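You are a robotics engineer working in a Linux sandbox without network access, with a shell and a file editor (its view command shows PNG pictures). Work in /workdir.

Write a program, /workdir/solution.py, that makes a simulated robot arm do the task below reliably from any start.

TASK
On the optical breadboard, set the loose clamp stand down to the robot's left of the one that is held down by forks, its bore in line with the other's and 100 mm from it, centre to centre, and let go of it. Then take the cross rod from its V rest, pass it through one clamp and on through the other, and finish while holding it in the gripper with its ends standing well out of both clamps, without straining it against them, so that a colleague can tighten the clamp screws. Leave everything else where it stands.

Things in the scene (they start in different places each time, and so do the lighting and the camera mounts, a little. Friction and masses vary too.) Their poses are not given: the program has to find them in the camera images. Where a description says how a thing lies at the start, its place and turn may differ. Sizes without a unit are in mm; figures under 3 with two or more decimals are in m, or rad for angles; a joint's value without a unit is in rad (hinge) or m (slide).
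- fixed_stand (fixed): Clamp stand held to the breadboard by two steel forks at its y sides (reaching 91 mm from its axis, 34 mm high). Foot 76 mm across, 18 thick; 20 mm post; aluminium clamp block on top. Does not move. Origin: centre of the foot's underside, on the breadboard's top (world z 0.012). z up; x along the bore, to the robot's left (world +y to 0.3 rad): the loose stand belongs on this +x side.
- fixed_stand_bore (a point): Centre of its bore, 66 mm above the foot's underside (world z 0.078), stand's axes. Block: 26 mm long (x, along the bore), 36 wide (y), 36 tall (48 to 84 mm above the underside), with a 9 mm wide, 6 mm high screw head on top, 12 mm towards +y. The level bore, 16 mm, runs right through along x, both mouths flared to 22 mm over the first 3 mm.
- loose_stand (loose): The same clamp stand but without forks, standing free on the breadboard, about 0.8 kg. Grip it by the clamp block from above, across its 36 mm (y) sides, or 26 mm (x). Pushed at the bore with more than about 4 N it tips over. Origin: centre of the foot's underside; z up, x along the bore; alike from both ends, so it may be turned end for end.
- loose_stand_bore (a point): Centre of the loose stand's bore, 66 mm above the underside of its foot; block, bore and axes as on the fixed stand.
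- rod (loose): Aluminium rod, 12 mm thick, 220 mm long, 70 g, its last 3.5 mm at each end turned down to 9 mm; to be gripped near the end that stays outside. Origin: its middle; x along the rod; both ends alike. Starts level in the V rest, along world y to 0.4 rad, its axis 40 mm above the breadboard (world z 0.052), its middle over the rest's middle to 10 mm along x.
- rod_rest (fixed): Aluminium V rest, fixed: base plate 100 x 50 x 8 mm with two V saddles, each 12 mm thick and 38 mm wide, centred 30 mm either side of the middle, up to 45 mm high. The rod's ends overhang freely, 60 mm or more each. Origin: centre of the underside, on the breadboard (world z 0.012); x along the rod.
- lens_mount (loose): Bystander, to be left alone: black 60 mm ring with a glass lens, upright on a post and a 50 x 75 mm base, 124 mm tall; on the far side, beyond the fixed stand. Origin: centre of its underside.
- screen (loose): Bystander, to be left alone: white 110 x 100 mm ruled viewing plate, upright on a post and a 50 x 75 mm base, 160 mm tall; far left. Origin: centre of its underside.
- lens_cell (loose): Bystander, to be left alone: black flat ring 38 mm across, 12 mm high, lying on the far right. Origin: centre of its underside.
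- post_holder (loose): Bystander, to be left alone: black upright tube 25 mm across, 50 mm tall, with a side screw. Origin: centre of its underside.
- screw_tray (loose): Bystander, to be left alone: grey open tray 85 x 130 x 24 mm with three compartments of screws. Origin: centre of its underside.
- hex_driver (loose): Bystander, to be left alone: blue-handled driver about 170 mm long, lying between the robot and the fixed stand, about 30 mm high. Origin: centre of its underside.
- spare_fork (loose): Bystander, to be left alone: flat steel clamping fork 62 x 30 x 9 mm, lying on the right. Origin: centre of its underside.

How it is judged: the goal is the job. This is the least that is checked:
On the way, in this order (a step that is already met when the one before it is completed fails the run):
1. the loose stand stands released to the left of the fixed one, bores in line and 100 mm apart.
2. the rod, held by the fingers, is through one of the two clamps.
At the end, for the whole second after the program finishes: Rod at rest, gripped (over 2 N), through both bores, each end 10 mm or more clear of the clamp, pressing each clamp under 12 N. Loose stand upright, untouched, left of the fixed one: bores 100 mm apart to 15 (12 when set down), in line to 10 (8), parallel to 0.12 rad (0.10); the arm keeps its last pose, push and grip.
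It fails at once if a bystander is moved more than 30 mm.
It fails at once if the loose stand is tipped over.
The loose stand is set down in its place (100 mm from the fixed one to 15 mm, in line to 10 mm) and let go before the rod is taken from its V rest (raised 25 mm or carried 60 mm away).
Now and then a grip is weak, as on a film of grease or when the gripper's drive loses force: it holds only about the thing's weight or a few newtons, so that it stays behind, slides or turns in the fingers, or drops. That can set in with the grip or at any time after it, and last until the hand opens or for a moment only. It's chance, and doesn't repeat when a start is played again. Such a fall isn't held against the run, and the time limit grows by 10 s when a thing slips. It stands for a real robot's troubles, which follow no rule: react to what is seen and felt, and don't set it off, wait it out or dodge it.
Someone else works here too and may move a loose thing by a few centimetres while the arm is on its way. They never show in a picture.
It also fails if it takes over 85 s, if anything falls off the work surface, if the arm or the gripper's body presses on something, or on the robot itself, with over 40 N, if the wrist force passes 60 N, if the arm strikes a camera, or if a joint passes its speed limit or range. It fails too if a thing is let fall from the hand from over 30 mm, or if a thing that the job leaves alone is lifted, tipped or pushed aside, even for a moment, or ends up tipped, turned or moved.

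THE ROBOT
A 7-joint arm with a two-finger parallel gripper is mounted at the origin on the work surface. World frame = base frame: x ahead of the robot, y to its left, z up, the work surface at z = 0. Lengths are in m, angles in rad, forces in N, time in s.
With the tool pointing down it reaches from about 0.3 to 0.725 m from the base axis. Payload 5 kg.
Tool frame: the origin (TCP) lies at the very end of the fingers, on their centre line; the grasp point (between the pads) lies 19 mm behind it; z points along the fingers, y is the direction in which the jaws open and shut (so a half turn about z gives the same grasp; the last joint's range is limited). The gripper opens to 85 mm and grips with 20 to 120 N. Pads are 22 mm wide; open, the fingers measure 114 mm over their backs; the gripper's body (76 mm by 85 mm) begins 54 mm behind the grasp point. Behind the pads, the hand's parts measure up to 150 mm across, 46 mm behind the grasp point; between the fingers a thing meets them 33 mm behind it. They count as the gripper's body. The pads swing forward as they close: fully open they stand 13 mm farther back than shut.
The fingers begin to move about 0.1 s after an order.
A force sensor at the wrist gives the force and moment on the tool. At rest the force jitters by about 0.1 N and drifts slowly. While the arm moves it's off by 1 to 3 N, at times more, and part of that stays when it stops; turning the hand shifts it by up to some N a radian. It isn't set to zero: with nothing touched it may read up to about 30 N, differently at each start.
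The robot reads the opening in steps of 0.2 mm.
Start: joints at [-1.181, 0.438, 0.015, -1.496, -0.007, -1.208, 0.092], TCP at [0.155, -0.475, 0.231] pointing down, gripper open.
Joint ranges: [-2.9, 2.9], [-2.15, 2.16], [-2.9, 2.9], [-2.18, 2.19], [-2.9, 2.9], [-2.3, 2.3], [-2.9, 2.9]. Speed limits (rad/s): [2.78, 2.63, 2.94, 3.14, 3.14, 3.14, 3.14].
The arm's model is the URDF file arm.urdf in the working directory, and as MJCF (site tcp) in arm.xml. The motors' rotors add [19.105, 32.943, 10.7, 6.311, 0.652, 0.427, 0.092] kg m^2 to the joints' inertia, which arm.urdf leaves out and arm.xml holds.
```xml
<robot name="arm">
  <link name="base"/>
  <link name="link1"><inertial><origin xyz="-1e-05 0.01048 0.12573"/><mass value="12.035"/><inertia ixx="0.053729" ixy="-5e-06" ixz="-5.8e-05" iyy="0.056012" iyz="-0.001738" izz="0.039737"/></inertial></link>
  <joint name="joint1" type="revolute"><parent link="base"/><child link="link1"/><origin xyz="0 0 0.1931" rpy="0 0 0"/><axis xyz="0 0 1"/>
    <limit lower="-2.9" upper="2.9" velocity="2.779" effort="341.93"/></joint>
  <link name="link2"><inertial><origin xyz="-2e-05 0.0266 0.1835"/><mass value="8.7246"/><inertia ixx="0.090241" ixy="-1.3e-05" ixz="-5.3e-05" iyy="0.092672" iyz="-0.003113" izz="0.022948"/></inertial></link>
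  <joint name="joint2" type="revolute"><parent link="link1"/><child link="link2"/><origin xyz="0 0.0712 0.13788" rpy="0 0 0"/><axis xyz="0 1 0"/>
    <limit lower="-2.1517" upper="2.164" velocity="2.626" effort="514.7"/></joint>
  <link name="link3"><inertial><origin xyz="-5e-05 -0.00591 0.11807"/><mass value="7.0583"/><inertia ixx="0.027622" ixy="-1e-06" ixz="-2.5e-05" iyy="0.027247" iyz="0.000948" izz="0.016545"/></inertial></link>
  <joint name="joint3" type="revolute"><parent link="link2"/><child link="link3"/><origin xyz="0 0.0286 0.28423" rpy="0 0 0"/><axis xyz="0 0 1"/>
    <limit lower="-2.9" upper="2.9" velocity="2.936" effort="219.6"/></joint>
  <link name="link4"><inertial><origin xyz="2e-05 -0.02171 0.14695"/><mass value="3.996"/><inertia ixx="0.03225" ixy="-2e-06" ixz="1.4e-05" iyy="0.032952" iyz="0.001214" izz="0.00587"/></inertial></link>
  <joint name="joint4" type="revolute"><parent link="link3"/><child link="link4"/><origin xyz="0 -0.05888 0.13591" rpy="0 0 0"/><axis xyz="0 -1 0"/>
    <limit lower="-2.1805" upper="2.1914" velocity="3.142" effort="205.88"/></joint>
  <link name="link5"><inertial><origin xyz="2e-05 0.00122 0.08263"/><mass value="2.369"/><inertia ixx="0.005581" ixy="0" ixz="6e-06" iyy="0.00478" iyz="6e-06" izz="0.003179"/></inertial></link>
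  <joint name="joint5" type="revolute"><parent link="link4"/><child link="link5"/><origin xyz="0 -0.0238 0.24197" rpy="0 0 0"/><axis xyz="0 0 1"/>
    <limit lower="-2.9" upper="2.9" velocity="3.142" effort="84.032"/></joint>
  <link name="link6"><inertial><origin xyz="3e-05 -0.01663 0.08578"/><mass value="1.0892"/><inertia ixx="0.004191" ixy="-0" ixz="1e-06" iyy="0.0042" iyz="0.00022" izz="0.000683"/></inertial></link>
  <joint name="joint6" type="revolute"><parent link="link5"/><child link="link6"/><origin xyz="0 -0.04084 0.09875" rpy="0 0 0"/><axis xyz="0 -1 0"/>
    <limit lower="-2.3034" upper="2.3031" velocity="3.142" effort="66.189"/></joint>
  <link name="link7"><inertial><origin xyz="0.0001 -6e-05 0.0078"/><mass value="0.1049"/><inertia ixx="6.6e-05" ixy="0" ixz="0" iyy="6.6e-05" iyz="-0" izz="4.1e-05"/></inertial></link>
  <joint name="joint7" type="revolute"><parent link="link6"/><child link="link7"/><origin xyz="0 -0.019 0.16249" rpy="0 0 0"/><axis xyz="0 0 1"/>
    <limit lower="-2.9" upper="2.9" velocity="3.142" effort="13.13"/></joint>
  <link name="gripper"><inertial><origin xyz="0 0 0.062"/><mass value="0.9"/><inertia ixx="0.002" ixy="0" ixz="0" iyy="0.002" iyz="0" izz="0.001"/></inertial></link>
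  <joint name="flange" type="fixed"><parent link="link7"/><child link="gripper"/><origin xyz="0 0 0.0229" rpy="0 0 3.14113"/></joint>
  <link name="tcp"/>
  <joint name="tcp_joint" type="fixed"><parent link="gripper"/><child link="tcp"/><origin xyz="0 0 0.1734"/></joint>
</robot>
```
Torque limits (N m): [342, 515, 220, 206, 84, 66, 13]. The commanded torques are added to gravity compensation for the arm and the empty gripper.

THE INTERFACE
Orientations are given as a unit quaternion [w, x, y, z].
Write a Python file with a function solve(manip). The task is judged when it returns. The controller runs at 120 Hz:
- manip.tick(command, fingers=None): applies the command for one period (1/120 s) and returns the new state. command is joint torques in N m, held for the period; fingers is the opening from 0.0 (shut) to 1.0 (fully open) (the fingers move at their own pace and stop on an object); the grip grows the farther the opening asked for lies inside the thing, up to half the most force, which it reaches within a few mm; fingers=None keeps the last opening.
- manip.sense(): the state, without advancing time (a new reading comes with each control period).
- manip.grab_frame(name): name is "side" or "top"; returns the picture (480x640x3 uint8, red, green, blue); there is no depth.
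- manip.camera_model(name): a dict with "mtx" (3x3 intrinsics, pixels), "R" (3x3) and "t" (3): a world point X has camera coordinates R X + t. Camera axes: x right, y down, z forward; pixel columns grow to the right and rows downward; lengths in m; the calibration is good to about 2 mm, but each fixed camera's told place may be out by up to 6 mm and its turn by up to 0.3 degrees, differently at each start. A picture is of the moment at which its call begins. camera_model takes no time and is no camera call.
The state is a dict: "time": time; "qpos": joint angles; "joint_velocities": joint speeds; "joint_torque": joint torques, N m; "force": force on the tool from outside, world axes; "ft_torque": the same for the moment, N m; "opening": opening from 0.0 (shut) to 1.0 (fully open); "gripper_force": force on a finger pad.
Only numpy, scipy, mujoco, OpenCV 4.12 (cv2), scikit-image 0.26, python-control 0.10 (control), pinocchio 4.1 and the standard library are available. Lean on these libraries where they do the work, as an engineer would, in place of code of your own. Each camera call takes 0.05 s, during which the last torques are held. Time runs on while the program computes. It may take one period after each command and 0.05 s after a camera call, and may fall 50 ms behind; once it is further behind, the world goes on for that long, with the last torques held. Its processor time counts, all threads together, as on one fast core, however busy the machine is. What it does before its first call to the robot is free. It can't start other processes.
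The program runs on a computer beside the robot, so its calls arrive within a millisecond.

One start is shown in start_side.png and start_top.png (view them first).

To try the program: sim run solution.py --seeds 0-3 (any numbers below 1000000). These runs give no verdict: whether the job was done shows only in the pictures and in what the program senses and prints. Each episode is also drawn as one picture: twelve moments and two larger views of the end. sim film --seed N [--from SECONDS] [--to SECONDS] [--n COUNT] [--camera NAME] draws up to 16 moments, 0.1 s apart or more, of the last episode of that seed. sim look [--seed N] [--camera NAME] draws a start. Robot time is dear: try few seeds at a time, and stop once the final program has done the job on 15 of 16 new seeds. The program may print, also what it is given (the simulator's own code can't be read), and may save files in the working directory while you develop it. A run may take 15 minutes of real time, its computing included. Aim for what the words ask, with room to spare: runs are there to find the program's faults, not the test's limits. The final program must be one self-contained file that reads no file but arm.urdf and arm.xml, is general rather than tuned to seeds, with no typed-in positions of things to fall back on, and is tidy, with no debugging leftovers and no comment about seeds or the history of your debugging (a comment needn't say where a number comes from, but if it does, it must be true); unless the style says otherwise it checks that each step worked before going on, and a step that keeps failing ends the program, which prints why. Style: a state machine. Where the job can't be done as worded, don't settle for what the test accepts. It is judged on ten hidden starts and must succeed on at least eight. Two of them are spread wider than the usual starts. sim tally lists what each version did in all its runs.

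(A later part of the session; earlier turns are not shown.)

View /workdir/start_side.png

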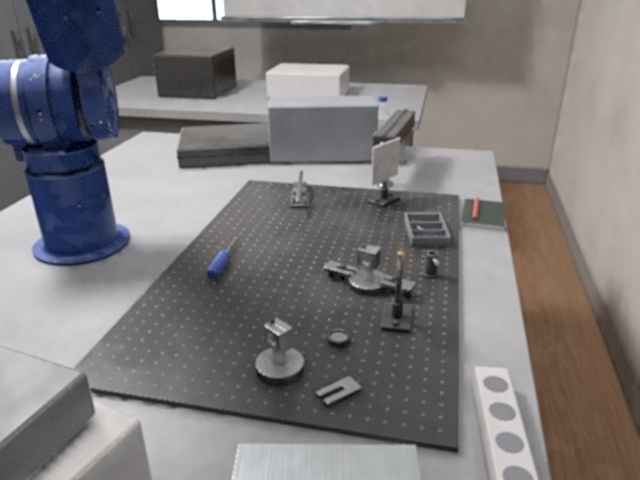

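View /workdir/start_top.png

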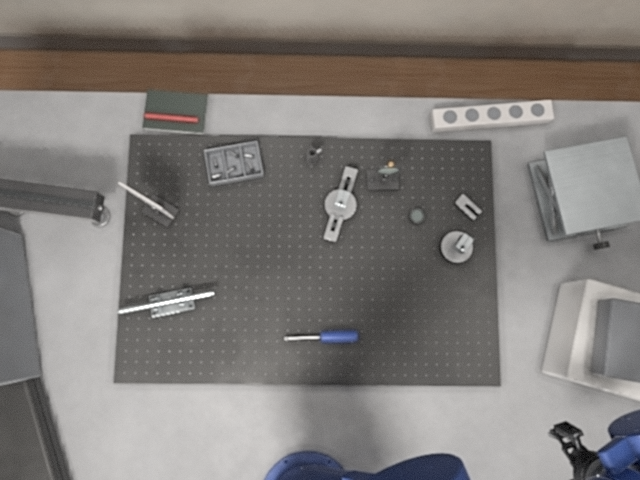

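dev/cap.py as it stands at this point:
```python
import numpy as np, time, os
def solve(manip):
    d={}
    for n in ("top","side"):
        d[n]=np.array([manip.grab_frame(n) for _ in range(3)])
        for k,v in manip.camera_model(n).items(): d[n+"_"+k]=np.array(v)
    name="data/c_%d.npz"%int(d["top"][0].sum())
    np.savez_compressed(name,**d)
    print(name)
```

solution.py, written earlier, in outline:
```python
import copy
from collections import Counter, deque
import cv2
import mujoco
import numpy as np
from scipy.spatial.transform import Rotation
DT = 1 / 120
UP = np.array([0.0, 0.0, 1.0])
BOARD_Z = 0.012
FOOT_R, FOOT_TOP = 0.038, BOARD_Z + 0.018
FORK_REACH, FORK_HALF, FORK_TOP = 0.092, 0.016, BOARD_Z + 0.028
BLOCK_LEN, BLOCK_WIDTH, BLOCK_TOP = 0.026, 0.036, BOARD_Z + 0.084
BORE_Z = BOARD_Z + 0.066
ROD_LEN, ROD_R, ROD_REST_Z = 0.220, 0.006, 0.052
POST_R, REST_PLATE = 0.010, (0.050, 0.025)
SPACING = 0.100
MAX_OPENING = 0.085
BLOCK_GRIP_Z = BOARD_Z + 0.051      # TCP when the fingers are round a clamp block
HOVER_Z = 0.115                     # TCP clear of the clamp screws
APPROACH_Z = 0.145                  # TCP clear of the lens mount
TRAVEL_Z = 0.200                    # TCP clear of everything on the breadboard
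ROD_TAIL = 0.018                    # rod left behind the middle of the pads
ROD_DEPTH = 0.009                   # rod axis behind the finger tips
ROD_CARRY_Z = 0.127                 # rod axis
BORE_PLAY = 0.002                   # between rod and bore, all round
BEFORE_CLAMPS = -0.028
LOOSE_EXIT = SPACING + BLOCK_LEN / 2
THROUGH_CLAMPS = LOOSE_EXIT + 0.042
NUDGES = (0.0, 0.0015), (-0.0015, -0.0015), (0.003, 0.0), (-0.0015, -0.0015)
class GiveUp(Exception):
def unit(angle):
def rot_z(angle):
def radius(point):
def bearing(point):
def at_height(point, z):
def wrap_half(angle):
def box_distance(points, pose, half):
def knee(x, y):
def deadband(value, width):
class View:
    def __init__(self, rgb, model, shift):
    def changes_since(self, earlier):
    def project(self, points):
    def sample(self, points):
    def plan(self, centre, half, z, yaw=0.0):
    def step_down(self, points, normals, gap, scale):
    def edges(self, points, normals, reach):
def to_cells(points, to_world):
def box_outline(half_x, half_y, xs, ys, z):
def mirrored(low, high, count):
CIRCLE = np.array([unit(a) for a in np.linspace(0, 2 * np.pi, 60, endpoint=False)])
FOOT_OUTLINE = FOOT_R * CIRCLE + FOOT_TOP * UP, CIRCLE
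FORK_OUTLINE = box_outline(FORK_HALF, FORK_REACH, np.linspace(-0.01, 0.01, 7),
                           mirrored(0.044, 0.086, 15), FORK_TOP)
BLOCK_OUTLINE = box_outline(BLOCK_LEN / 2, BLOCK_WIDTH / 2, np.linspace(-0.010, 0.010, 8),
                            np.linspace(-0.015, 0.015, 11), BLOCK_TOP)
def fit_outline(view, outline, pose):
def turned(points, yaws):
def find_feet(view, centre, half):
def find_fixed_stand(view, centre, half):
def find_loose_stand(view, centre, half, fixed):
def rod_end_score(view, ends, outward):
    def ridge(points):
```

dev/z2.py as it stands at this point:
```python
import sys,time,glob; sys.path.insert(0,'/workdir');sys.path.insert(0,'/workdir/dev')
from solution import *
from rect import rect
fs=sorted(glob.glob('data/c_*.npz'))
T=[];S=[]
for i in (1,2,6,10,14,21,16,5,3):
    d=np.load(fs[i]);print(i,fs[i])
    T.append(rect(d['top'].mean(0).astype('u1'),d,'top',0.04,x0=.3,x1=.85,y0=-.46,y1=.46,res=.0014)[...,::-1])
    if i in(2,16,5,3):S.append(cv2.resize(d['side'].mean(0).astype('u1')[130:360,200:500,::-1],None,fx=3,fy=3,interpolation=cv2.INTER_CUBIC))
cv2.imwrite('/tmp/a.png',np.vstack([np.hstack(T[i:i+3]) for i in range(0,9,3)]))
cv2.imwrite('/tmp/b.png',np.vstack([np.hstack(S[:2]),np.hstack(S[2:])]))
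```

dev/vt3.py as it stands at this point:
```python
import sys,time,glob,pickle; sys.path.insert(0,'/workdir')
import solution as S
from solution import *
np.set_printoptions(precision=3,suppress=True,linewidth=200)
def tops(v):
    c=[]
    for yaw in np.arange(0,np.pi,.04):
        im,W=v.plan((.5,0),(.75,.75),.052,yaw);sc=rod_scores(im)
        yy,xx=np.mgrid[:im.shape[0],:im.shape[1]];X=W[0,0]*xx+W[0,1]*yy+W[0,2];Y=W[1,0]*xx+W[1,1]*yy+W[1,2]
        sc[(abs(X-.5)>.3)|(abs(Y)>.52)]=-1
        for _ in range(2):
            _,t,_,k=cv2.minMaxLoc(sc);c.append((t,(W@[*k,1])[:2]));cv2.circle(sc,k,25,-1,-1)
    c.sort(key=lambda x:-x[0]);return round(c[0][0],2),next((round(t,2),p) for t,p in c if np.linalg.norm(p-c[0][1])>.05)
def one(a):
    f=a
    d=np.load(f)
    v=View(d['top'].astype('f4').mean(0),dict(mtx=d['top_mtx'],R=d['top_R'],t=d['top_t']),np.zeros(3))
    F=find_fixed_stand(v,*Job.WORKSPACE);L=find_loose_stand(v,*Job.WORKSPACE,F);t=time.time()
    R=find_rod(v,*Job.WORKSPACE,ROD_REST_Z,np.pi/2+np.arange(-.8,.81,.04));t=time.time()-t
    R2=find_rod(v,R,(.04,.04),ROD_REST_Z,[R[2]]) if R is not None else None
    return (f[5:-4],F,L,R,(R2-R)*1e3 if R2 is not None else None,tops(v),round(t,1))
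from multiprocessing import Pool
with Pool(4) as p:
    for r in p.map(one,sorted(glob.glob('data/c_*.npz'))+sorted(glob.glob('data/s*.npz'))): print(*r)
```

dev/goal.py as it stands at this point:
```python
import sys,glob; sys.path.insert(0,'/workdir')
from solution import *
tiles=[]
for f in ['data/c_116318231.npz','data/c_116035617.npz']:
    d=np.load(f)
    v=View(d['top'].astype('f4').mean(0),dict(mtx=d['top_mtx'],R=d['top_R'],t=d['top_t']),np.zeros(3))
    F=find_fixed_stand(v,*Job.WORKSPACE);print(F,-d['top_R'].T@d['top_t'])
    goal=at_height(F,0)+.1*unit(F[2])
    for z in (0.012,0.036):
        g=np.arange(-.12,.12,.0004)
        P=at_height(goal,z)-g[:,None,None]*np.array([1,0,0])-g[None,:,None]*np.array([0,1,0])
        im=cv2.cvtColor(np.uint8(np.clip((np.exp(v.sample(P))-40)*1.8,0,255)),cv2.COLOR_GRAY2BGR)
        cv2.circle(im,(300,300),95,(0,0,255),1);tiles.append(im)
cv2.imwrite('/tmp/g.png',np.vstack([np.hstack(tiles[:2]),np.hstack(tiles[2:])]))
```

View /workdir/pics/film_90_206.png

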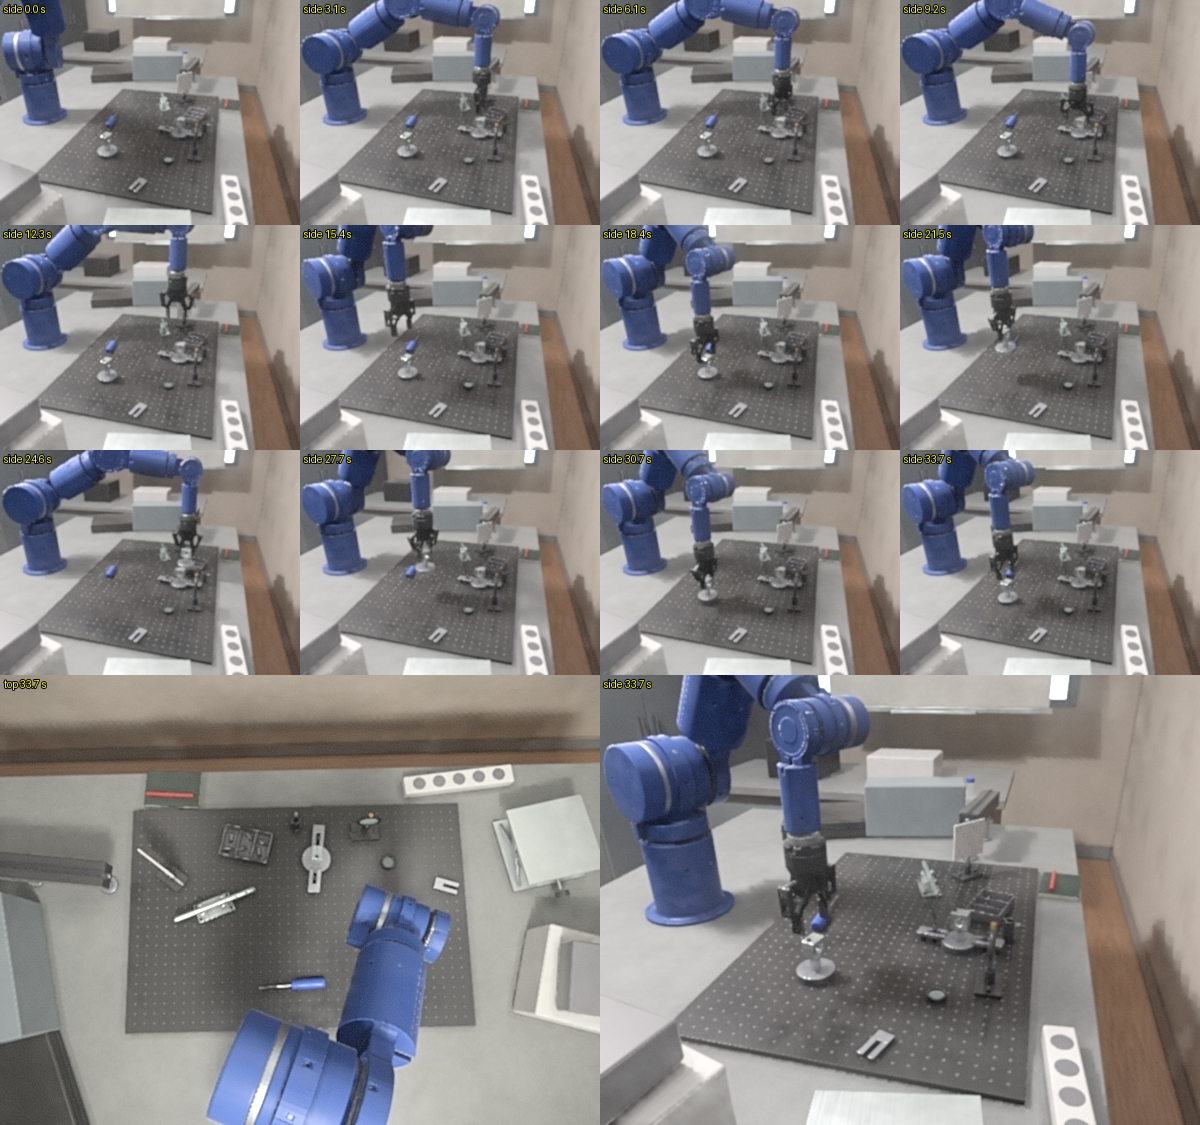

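```bash
cd /workdir && sim run solution.py --seeds 208-211
```

```text
seed 208: ran (29.7 s, 0.38 s of it while the program computed)
  peaks (forces smoothed over 0.04 s; joint_speed as a share of its limit): {'wrist_N': 10.35, 'joint_speed': 0.71}
  printed:
      0.0 s  survey
      0.1 s  touch_fixed_stand
     11.9 s  locate_stand
     12.8 s  grip_stand
     18.0 s  carry_stand
     20.2 s  set_stand_down
     22.3 s  take_stand_back
    Stopped in take_stand_back: a thing that is to be left alone lies where the loose stand has to go.
seed 209: ran (51.79 s, 0.36 s of it while the program computed)
  peaks (forces smoothed over 0.04 s; joint_speed as a share of its limit): {'wrist_N': 11.85, 'joint_speed': 0.71}
  printed:
      0.0 s  survey
      0.1 s  touch_fixed_stand
     12.0 s  locate_stand
     12.8 s  grip_stand
     18.1 s  carry_stand
     20.4 s  set_stand_down
     24.0 s  locate_stand
     25.4 s  locate_rod
     26.5 s  grip_rod
             the rod was not gripped firmly
     30.7 s  locate_rod
     32.4 s  grip_rod
     37.1 s  carry_rod
     38.7 s  gauge_rod
     43.8 s  push_rod
     49.1 s  check_result
             the force on the rod reads 0.3 N
    Done: the rod is held through both clamps.
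seed 210: ran (46.14 s, 0.87 s of it while the program computed)
  peaks (forces smoothed over 0.04 s; joint_speed as a share of its limit): {'wrist_N': 9.81, 'joint_speed': 0.71}; upsets: ['loose_stand was moved 23 mm at 2.2 s']
  printed:
      0.0 s  survey
      0.1 s  touch_fixed_stand
     13.0 s  locate_stand
     13.8 s  grip_stand
     19.0 s  carry_stand
     21.1 s  set_stand_down
     24.7 s  locate_stand
     26.2 s  locate_rod
     27.2 s  grip_rod
     32.0 s  carry_rod
     33.2 s  gauge_rod
     38.2 s  push_rod
     43.5 s  check_result
             the force on the rod reads 0.4 N
    Done: the rod is held through both clamps.
seed 211: ran (45.16 s, 0.38 s of it while the program computed)
  peaks (forces smoothed over 0.04 s; joint_speed as a share of its limit): {'wrist_N': 11.8, 'joint_speed': 0.71}; upsets: ['loose_stand was moved 22 mm at 13.5 s']
  printed:
      0.0 s  survey
      0.1 s  touch_fixed_stand
     11.5 s  locate_stand
     12.9 s  grip_stand
             the loose stand seems to have moved
     14.4 s  locate_stand
     15.9 s  grip_stand
     20.9 s  carry_stand
     22.1 s  set_stand_down
     25.4 s  locate_stand
     26.8 s  locate_rod
     27.1 s  grip_rod
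     32.4 s  carry_rod
     33.3 s  gauge_rod
     38.2 s  push_rod
     43.4 s  check_result
             the rod is seen to stand 40 mm out of the loose clamp
             the force on the rod reads 0.5 N
    Done: the rod is held through both clamps.
seed 208 drawn, picture: /workdir/pics/film_94_208.png
seed 209 drawn, picture: /workdir/pics/film_94_209.png
seed 210 drawn, picture: /workdir/pics/film_94_210.png
seed 211 drawn, picture: /workdir/pics/film_94_211.png
4 run
```

View /workdir/pics/film_94_208.png

```bash
cd /workdir && sim run dev/cap.py --seeds 208 | grep data/
```

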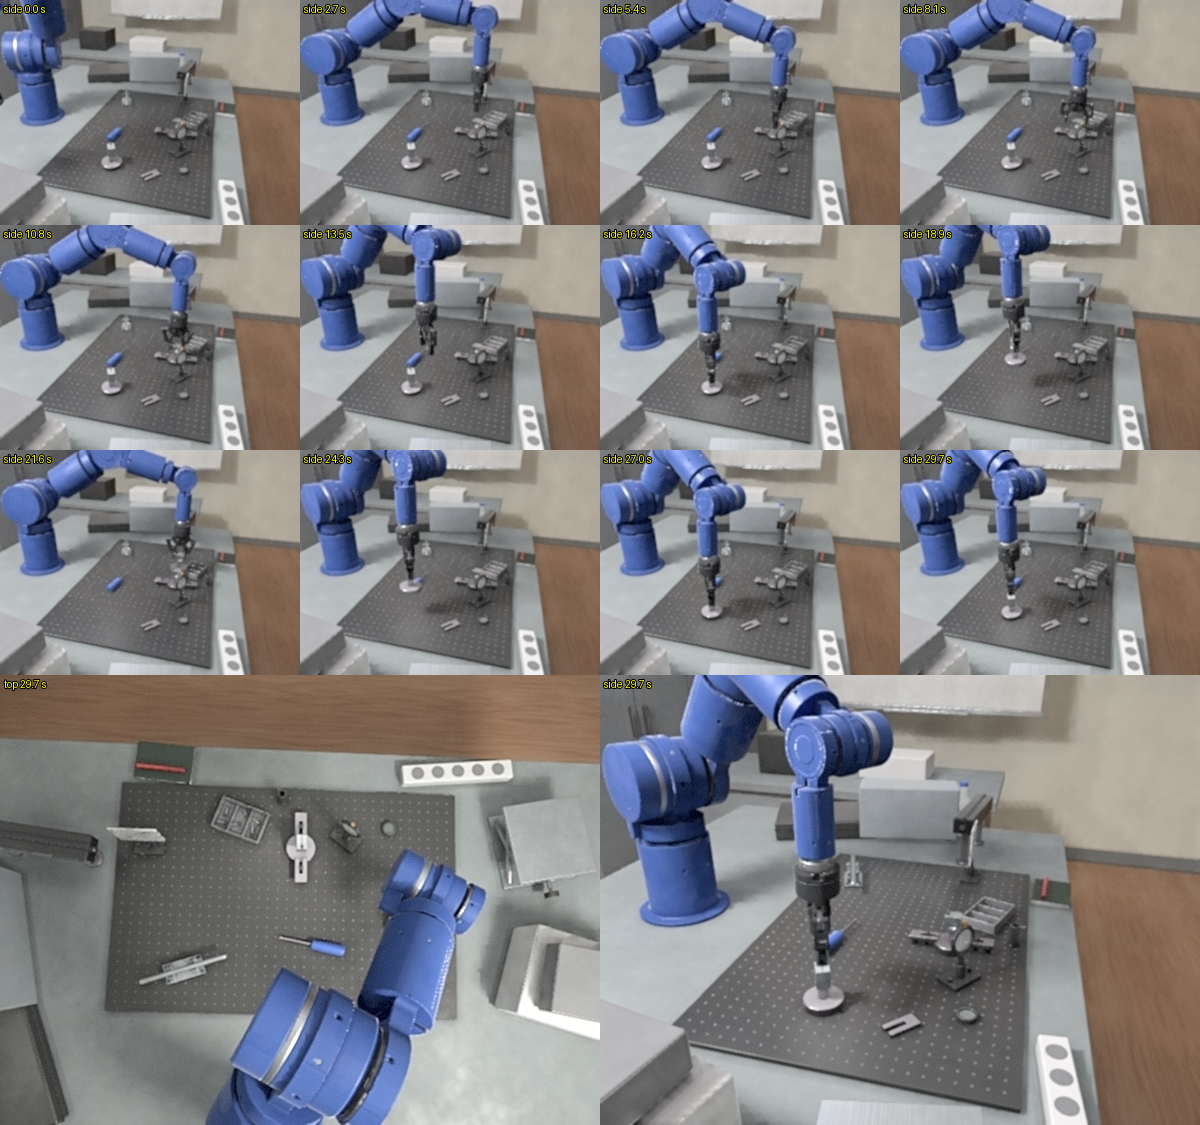

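```text
    data/c_109679031.npz
```

```bash
cd /workdir && cat > dev/goal2.py <<'E'
import sys,glob; sys.path.insert(0,'/workdir')
from solution import *
rows=[]
for f in sorted(glob.glob('data/c_*.npz'))+sorted(glob.glob('data/s*.npz')):
    d=np.load(f)
    v=View(d['top'].astype('f4').mean(0),dict(mtx=d['top_mtx'],R=d['top_R'],t=d['top_t']),np.zeros(3))
    F=find_fixed_stand(v,*Job.WORKSPACE);rows.append((F,v,f))
rows.sort(key=lambda r:-r[0][0])
print(np.round([r[0] for r in rows],3).T.tolist())
tiles=[]
for F,v,f in rows[:12]:
    a,c=unit(F[2]),unit(F[2]-np.pi/2)
    gs=np.arange(.3,-.3,-.001);gc=np.arange(.13,-.1,-.001)
    P=at_height(F,.03)+gs[None,:,None]*a+gc[:,None,None]*c
    im=cv2.cvtColor(np.uint8(np.clip((np.exp(v.sample(P))-30)*1.6,0,255)),cv2.COLOR_GRAY2BGR)
    cv2.circle(im,(200,130),38,(0,0,255),1);cv2.line(im,(0,130),(600,130),(0,255,0));cv2.putText(im,f[5:-4]+str(F.round(2)),(5,220),0,.5,(0,255,255));tiles.append(im)
cv2.imwrite('/tmp/g.png',np.vstack([np.hstack(tiles[i:i+2]) for i in range(0,12,2)]))
E
python3 dev/goal2.py
```

View /tmp/g.png

```text
[[0.698, 0.687, 0.686, 0.665, 0.658, 0.657, 0.648, 0.641, 0.639, 0.636, 0.635, 0.63, 0.629, 0.626, 0.622, 0.618, 0.611, 0.597, 0.596, 0.592, 0.585, 0.585, 0.579, 0.578, 0.574, 0.563, 0.556, 0.554, 0.544, 0.544, 0.537, 0.531, 0.523, 0.512, 0.507, 0.5, 0.499, 0.489, 0.487, 0.483, 0.474, 0.473, 0.466, 0.464, 0.443], [-0.051, -0.034, -0.076, 0.029, -0.033, -0.054, -0.109, -0.119, -0.108, -0.001, 0.028, -0.054, 0.08, 0.049, -0.049, -0.077, -0.096, -0.045, 0.094, 0.071, 0.05, -0.077, -0.039, -0.013, 0.005, -0.008, -0.087, 0.001, -0.033, -0.089, 0.026, 0.076, 0.023, 0.003, 0.09, 0.028, -0.075, 0.049, -0.018, 0.076, 0.148, -0.054, 0.04, -0.099, -0.108], [1.465, 1.599, 1.38, 1.711, 1.396, 1.413, 1.499, 1.695, 1.546, 1.574, 1.627, 1.733, 1.763, 1.718, 1.481, 1.349, 1.662, 1.387, 1.286, 1.576, 1.357, 1.358, 1.859, 1.516, 1.314, 1.635, 1.278, 1.841, 1.482, 1.297, 1.325, 1.398, 1.741, 1.617, 1.451, 1.41,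 1.839, 1.663, 1.788, 1.472, 1.437, 1.81, 1.815, 1.621, 1.291]]
```

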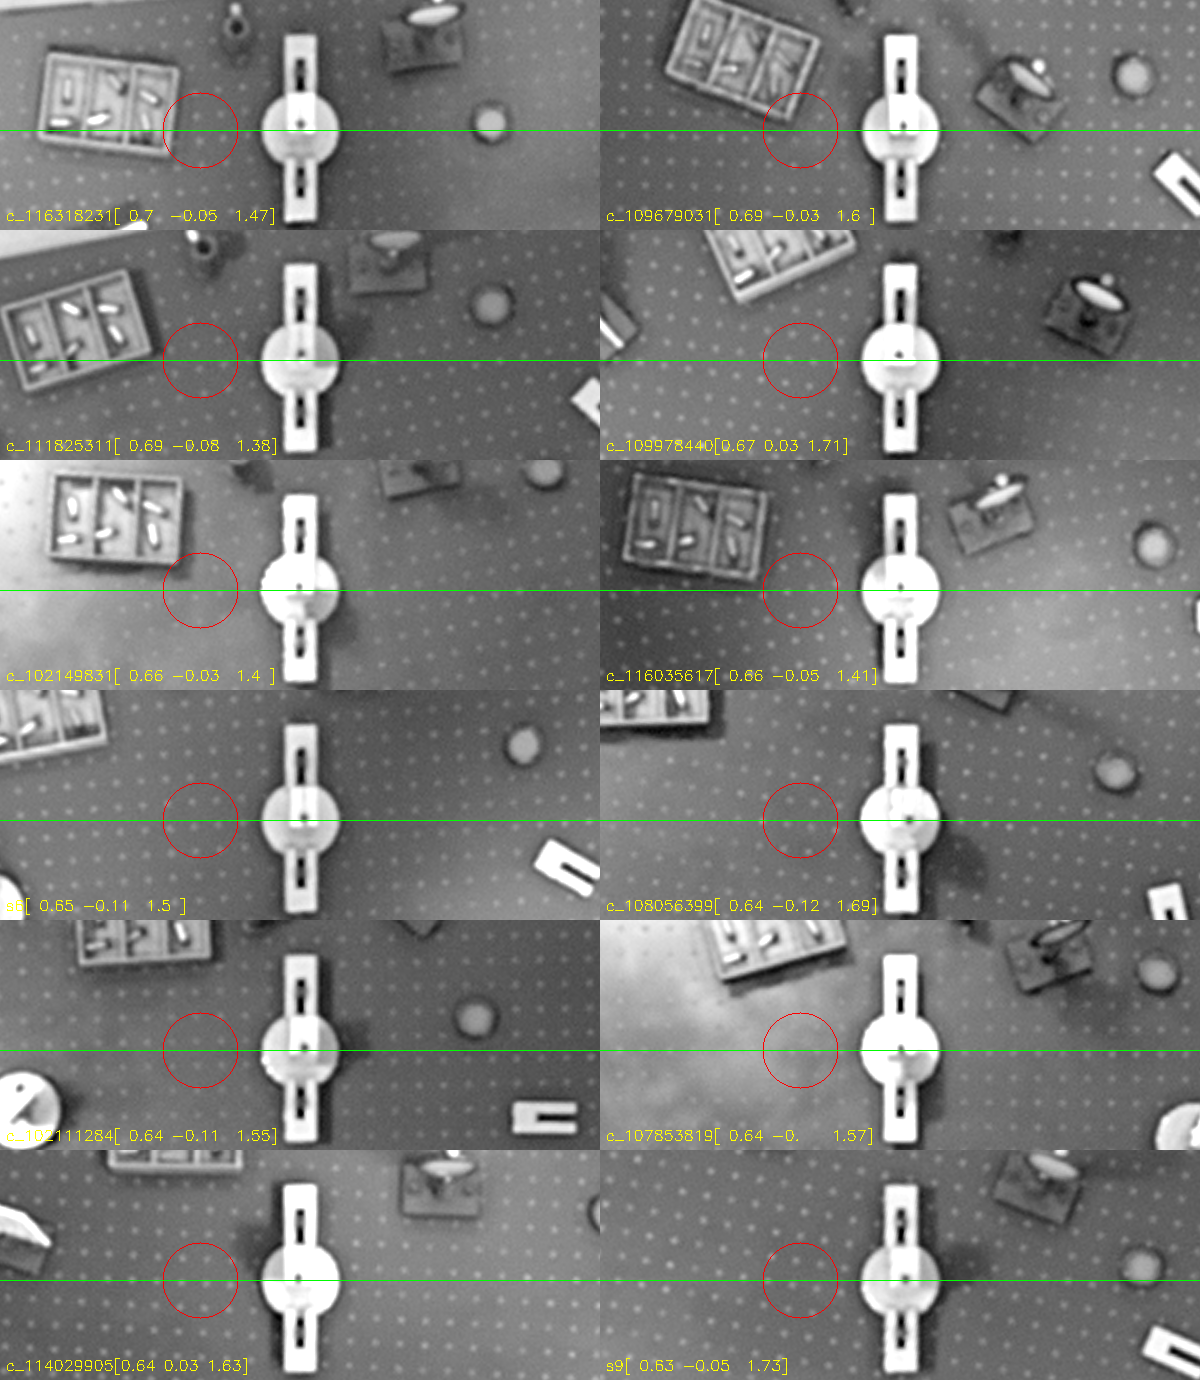

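```bash
cd /workdir && cat > dev/ends.py <<'E'
import sys,cv2,numpy as np
o=[]
for f in sys.argv[1:]:
    im=cv2.imread(f);e=im[675:].copy();s=cv2.resize(im[:225,:300],(600,450));cv2.putText(s,f[-7:-4],(10,440),0,1,(0,255,255),2);o.append(np.hstack([s,e]))
cv2.imwrite('/tmp/e.png',np.vstack(o))
E
python3 dev/ends.py pics/film_94_{209,210,211}.png
```

View /tmp/e.png

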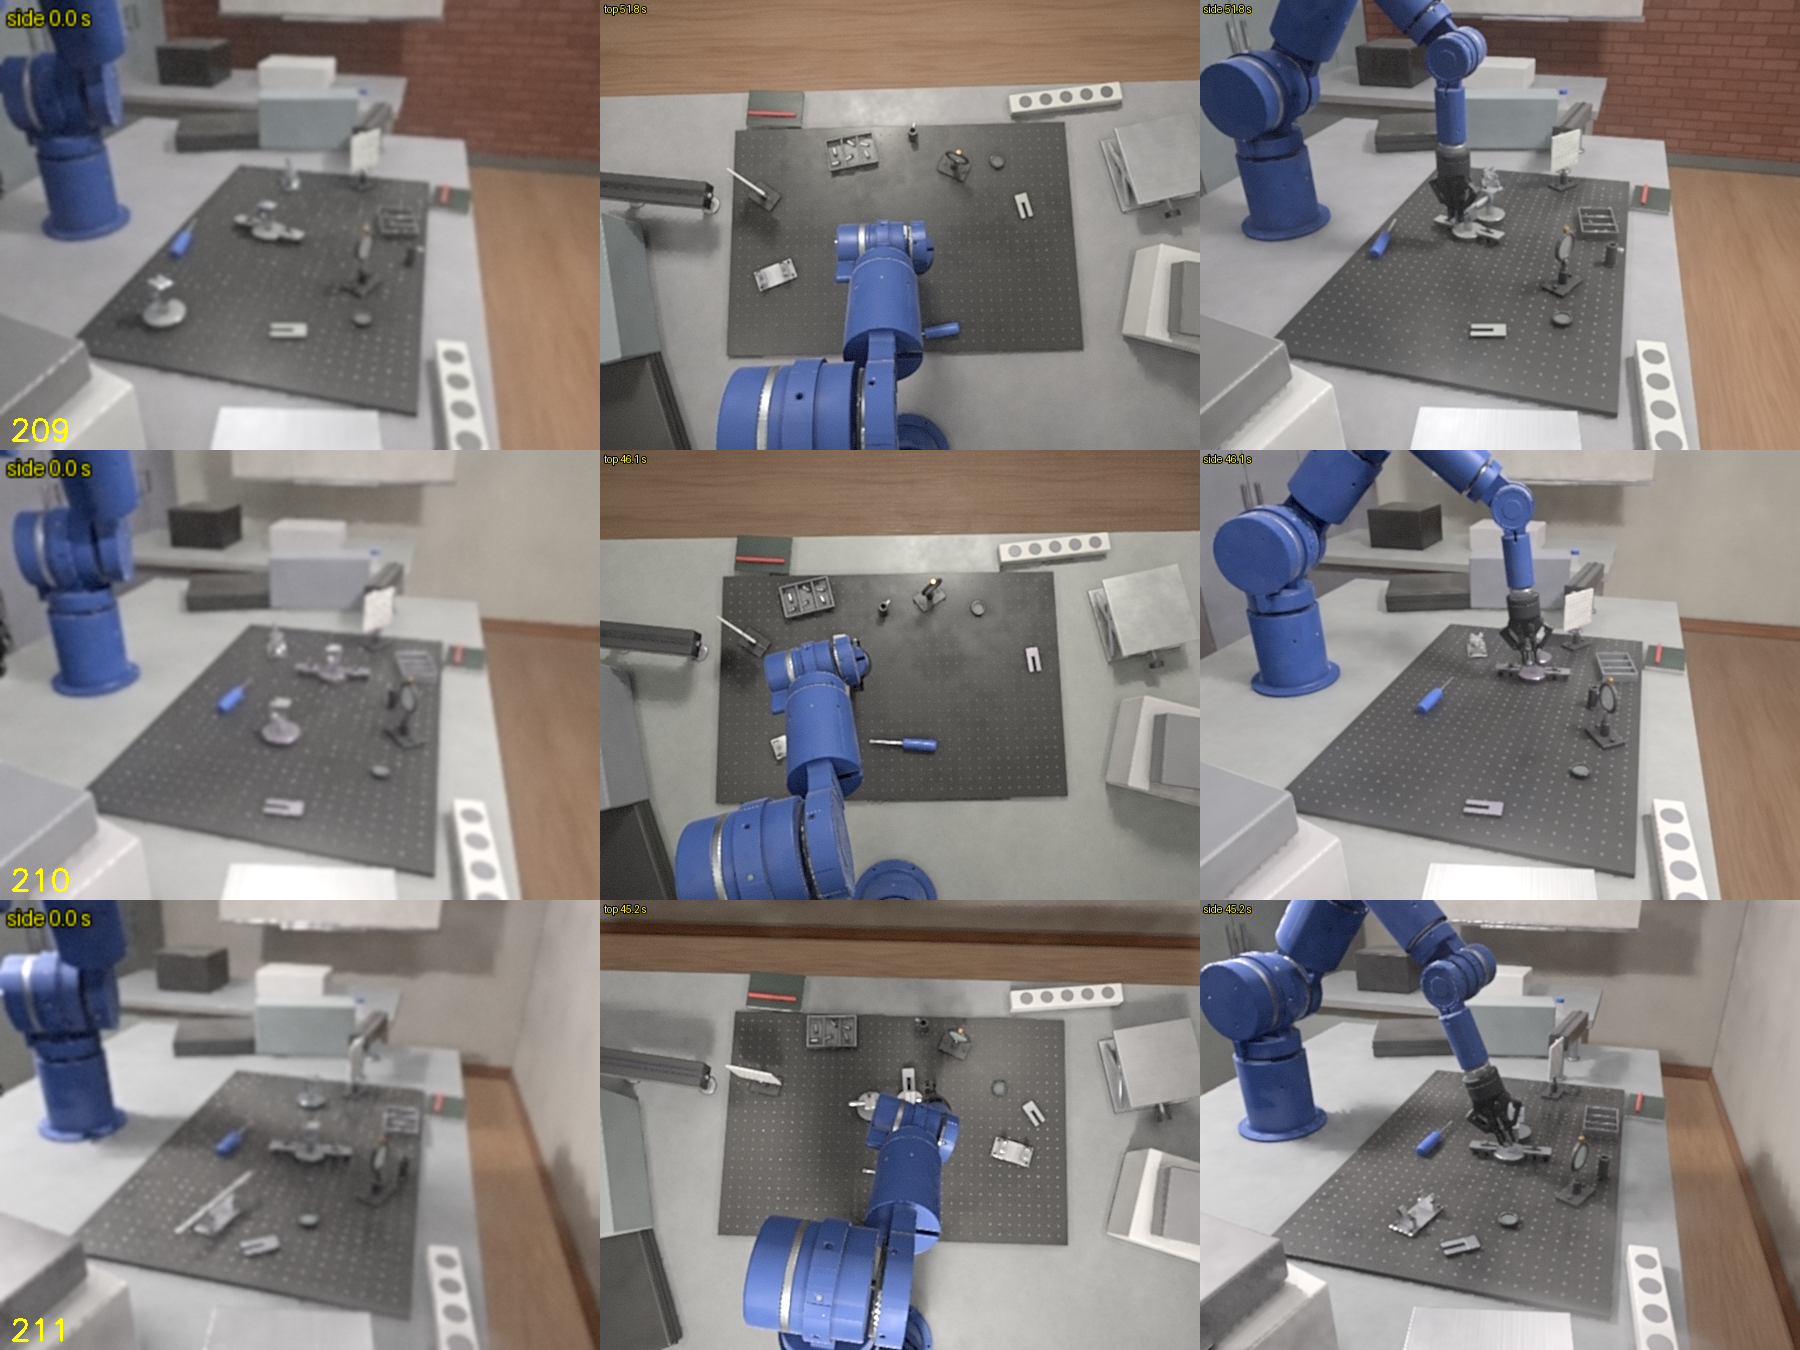

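```bash
cd /workdir && sim run solution.py --seeds 212-215 | tee /tmp/o.txt; python3 dev/ends.py $(grep -o '/workdir/pics/.*png' /tmp/o.txt)
```

View /tmp/e.png

```text
seed 212: ran (43.47 s, 0.4 s of it while the program computed)
  peaks (forces smoothed over 0.04 s; joint_speed as a share of its limit): {'wrist_N': 11.21, 'joint_speed': 0.71}
  printed:
      0.0 s  survey
      0.1 s  touch_fixed_stand
     11.7 s  locate_stand
     12.5 s  grip_stand
     17.5 s  carry_stand
     19.0 s  set_stand_down
     22.6 s  locate_stand
     24.0 s  locate_rod
     25.1 s  grip_rod
     29.5 s  carry_rod
     31.4 s  gauge_rod
     36.5 s  push_rod
     41.8 s  check_result
             the rod is seen to stand 41 mm out of the loose clamp
             the force on the rod reads 0.5 N
    Done: the rod is held through both clamps.
seed 213: ran (81.58 s, 1.47 s of it while the program computed)
  peaks (forces smoothed over 0.04 s; joint_speed as a share of its limit): {'wrist_N': 14.89, 'joint_speed': 0.71}
  printed:
      0.0 s  survey
      0.1 s  touch_fixed_stand
     11.4 s  locate_stand
     12.6 s  grip_stand
     17.9 s  carry_stand
     19.2 s  set_stand_down
     22.4 s  locate_stand
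     23.8 s  locate_rod
     24.0 s  grip_rod
     29.4 s  carry_rod
     30.3 s  gauge_rod
             the rod slipped or is not where it should be
     32.0 s  recover_rod
     32.2 s  lay_rod_down
     36.5 s  locate_rod
     38.6 s  pick_up_stray_rod
     44.7 s  put_rod_back
             the rod slipped or caught on the way back
     44.7 s  recover_rod
     44.9 s  lay_rod_down
     48.7 s  locate_rod
     50.9 s  pick_up_stray_rod
     57.3 s  put_rod_back
     61.4 s  locate_rod
     62.9 s  grip_rod
     67.6 s  carry_rod
     68.5 s  gauge_rod
     73.7 s  push_rod
     78.9 s  check_result
             the force on the rod reads 0.5 N
    Done: the rod is held through both clamps.
seed 214: ran (44.93 s, 0.45 s of it while the program computed)
  peaks (forces smoothed over 0.04 s; joint_speed as a share of its limit): {'wrist_N': 11.98, 'joint_speed': 0.71}; upsets: ['loose_stand was moved 24 mm at 1.2 s']
  printed:
      0.0 s  survey
      0.1 s  touch_fixed_stand
     11.5 s  locate_stand
     12.3 s  grip_stand
     17.9 s  carry_stand
     20.1 s  set_stand_down
     23.7 s  locate_stand
     25.1 s  locate_rod
     26.3 s  grip_rod
     31.1 s  carry_rod
     33.0 s  gauge_rod
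     38.0 s  push_rod
     43.2 s  check_result
             the rod is seen to stand 42 mm out of the loose clamp
             the force on the rod reads 0.2 N
    Done: the rod is held through both clamps.
seed 215: ran (44.04 s, 0.38 s of it while the program computed)
  peaks (forces smoothed over 0.04 s; joint_speed as a share of its limit): {'wrist_N': 10.74, 'joint_speed': 0.71}; upsets: ['loose_stand was moved 25 mm at 2.2 s']
  printed:
      0.0 s  survey
      0.1 s  touch_fixed_stand
     11.7 s  locate_stand
     13.2 s  grip_stand
     19.5 s  carry_stand
     20.8 s  set_stand_down
     24.1 s  locate_stand
     25.5 s  locate_rod
     25.8 s  grip_rod
     31.1 s  carry_rod
     32.2 s  gauge_rod
     37.1 s  push_rod
     42.3 s  check_result
             the rod is seen to stand 41 mm out of the loose clamp
             the force on the rod reads 0.4 N
    Done: the rod is held through both clamps.
seed 212 drawn, picture: /workdir/pics/film_99_212.png
seed 213 drawn, picture: /workdir/pics/film_99_213.png
seed 214 drawn, picture: /workdir/pics/film_99_214.png
seed 215 drawn, picture: /workdir/pics/film_99_215.png
4 run
```

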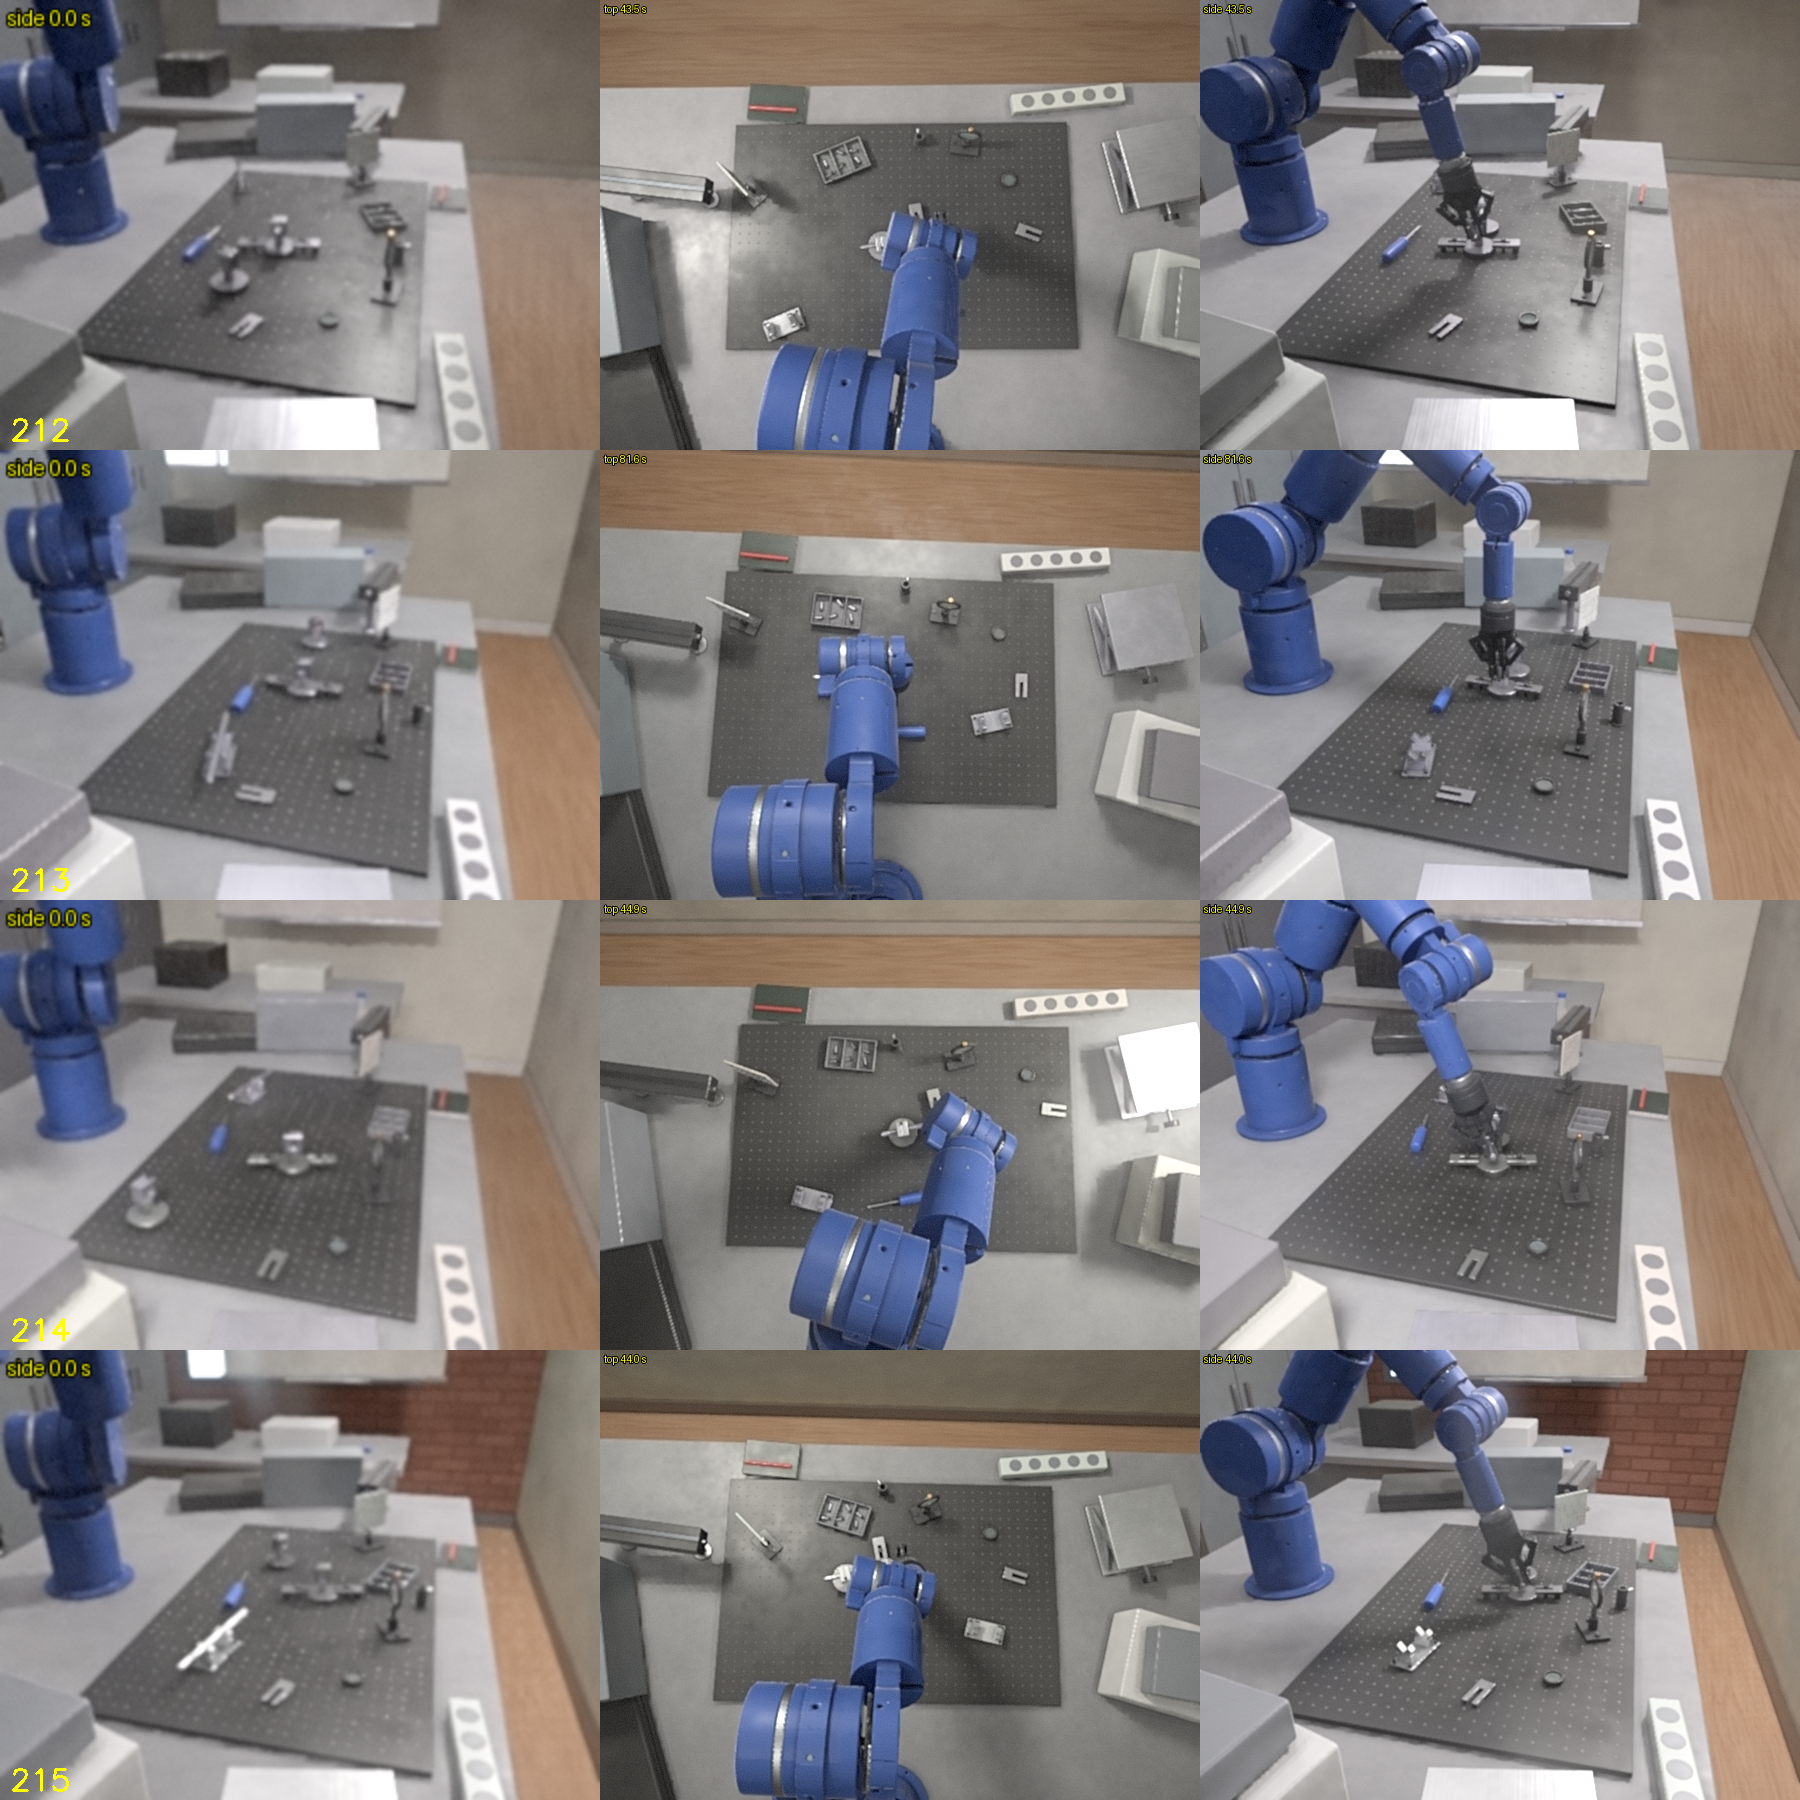

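```bash
cd /workdir && sim film --seed 213 --from 31 --to 49 --n 16 --camera side; python3 - <<'E'
import pickle,numpy as np,glob
for f in sorted(glob.glob('data/r*.pkl')):
    L=pickle.load(open(f,'rb'))
    segs=[];last=None
    for l in L:
        if l['tag']!=last: segs.append([]);last=l['tag']
        segs[-1].append(l)
    for k,s in enumerate(segs):
        if s[0]['tag']=='pick_up_stray_rod':
            s2=(s[-200:]+segs[k+1][:30])[::10]
            print(f,round(s[-1]['time'],1),[round(float(np.linalg.norm(l['force']-s2[0]['force'])),1) for l in s2], round(s[-1]['gripper_force']))
            print('   peak in state',max(np.linalg.norm(l['force']-s2[0]['force']) for l in s).round(1), 'before', segs[k-2][0]['tag'], max(np.linalg.norm(l['force']-s2[0]['force']) for l in segs[k-2]).round(1))
E
```

```text
picture: /workdir/pics/part_2_213.png
data/r1232_7471.pkl 44.0 [0.0, 0.6, 0.3, 6.6, 0.3, 1.1, 0.5, 0.5, 0.5, 0.5, 0.5, 0.5, 0.4, 0.5, 0.5, 0.6, 5.3, 2.2, 2.2, 2.3, 2.3, 3.0, 2.3] 59
   peak in state 27.8 before lay_rod_down 1.6
data/r1348_9048.pkl 50.2 [0.0, 0.5, 0.3, 10.4, 0.5, 0.2, 0.2, 0.3, 0.1, 0.3, 0.2, 0.2, 0.2, 0.1, 0.2, 1.2, 6.0, 3.6, 1.8, 2.0, 2.0, 2.6, 4.0] 59
   peak in state 25.7 before lay_rod_down 1.9
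data/r1657_7761.pkl 44.7 [0.0, 0.4, 0.4, 6.3, 0.5, 1.1, 0.4, 0.5, 0.5, 0.5, 0.5, 0.4, 0.5, 0.6, 0.5, 1.3, 6.2, 3.2, 3.1, 2.5, 2.3, 2.0, 3.1] 59
   peak in state 31.3 before lay_rod_down 1.9
data/r4165_8294.pkl 46.3 [0.0, 0.4, 0.7, 6.2, 0.2, 0.8, 0.4, 0.4, 0.5, 0.5, 0.5, 0.5, 0.6, 0.5, 0.4, 0.9, 6.2, 2.8, 2.1, 2.2, 2.2, 2.5, 2.4] 59
   peak in state 29.6 before lay_rod_down 2.5
data/r9208_7691.pkl 44.8 [0.0, 0.2, 0.4, 6.9, 0.7, 0.5, 0.3, 0.3, 0.4, 0.4, 0.4, 0.4, 0.4, 0.5, 0.3, 0.7, 6.0, 2.8, 2.0, 2.1, 1.9, 2.6, 3.6] 59
   peak in state 34.2 before lay_rod_down 2.0
data/r9376_7263.pkl 40.2 [0.0, 0.3, 0.4, 7.7, 0.4, 0.4, 0.3, 0.2, 0.2, 0.2, 0.3, 0.2, 0.1, 0.2, 0.2, 1.0, 5.4, 3.6, 2.3, 2.1, 2.0, 2.1, 2.7] 59
   peak in state 28.9 before recover_rod 4.6
data/r9376_8263.pkl 40.7 [0.0, 0.5, 0.6, 6.1, 0.9, 0.5, 0.8, 0.8, 0.8, 0.9, 0.8, 0.9, 0.8, 0.7, 1.0, 1.3, 2.1, 2.5, 2.5, 2.5, 2.4, 2.2, 3.2] 58
   peak in state 32.1 before recover_rod 5.5
```

View /workdir/pics/part_2_213.png

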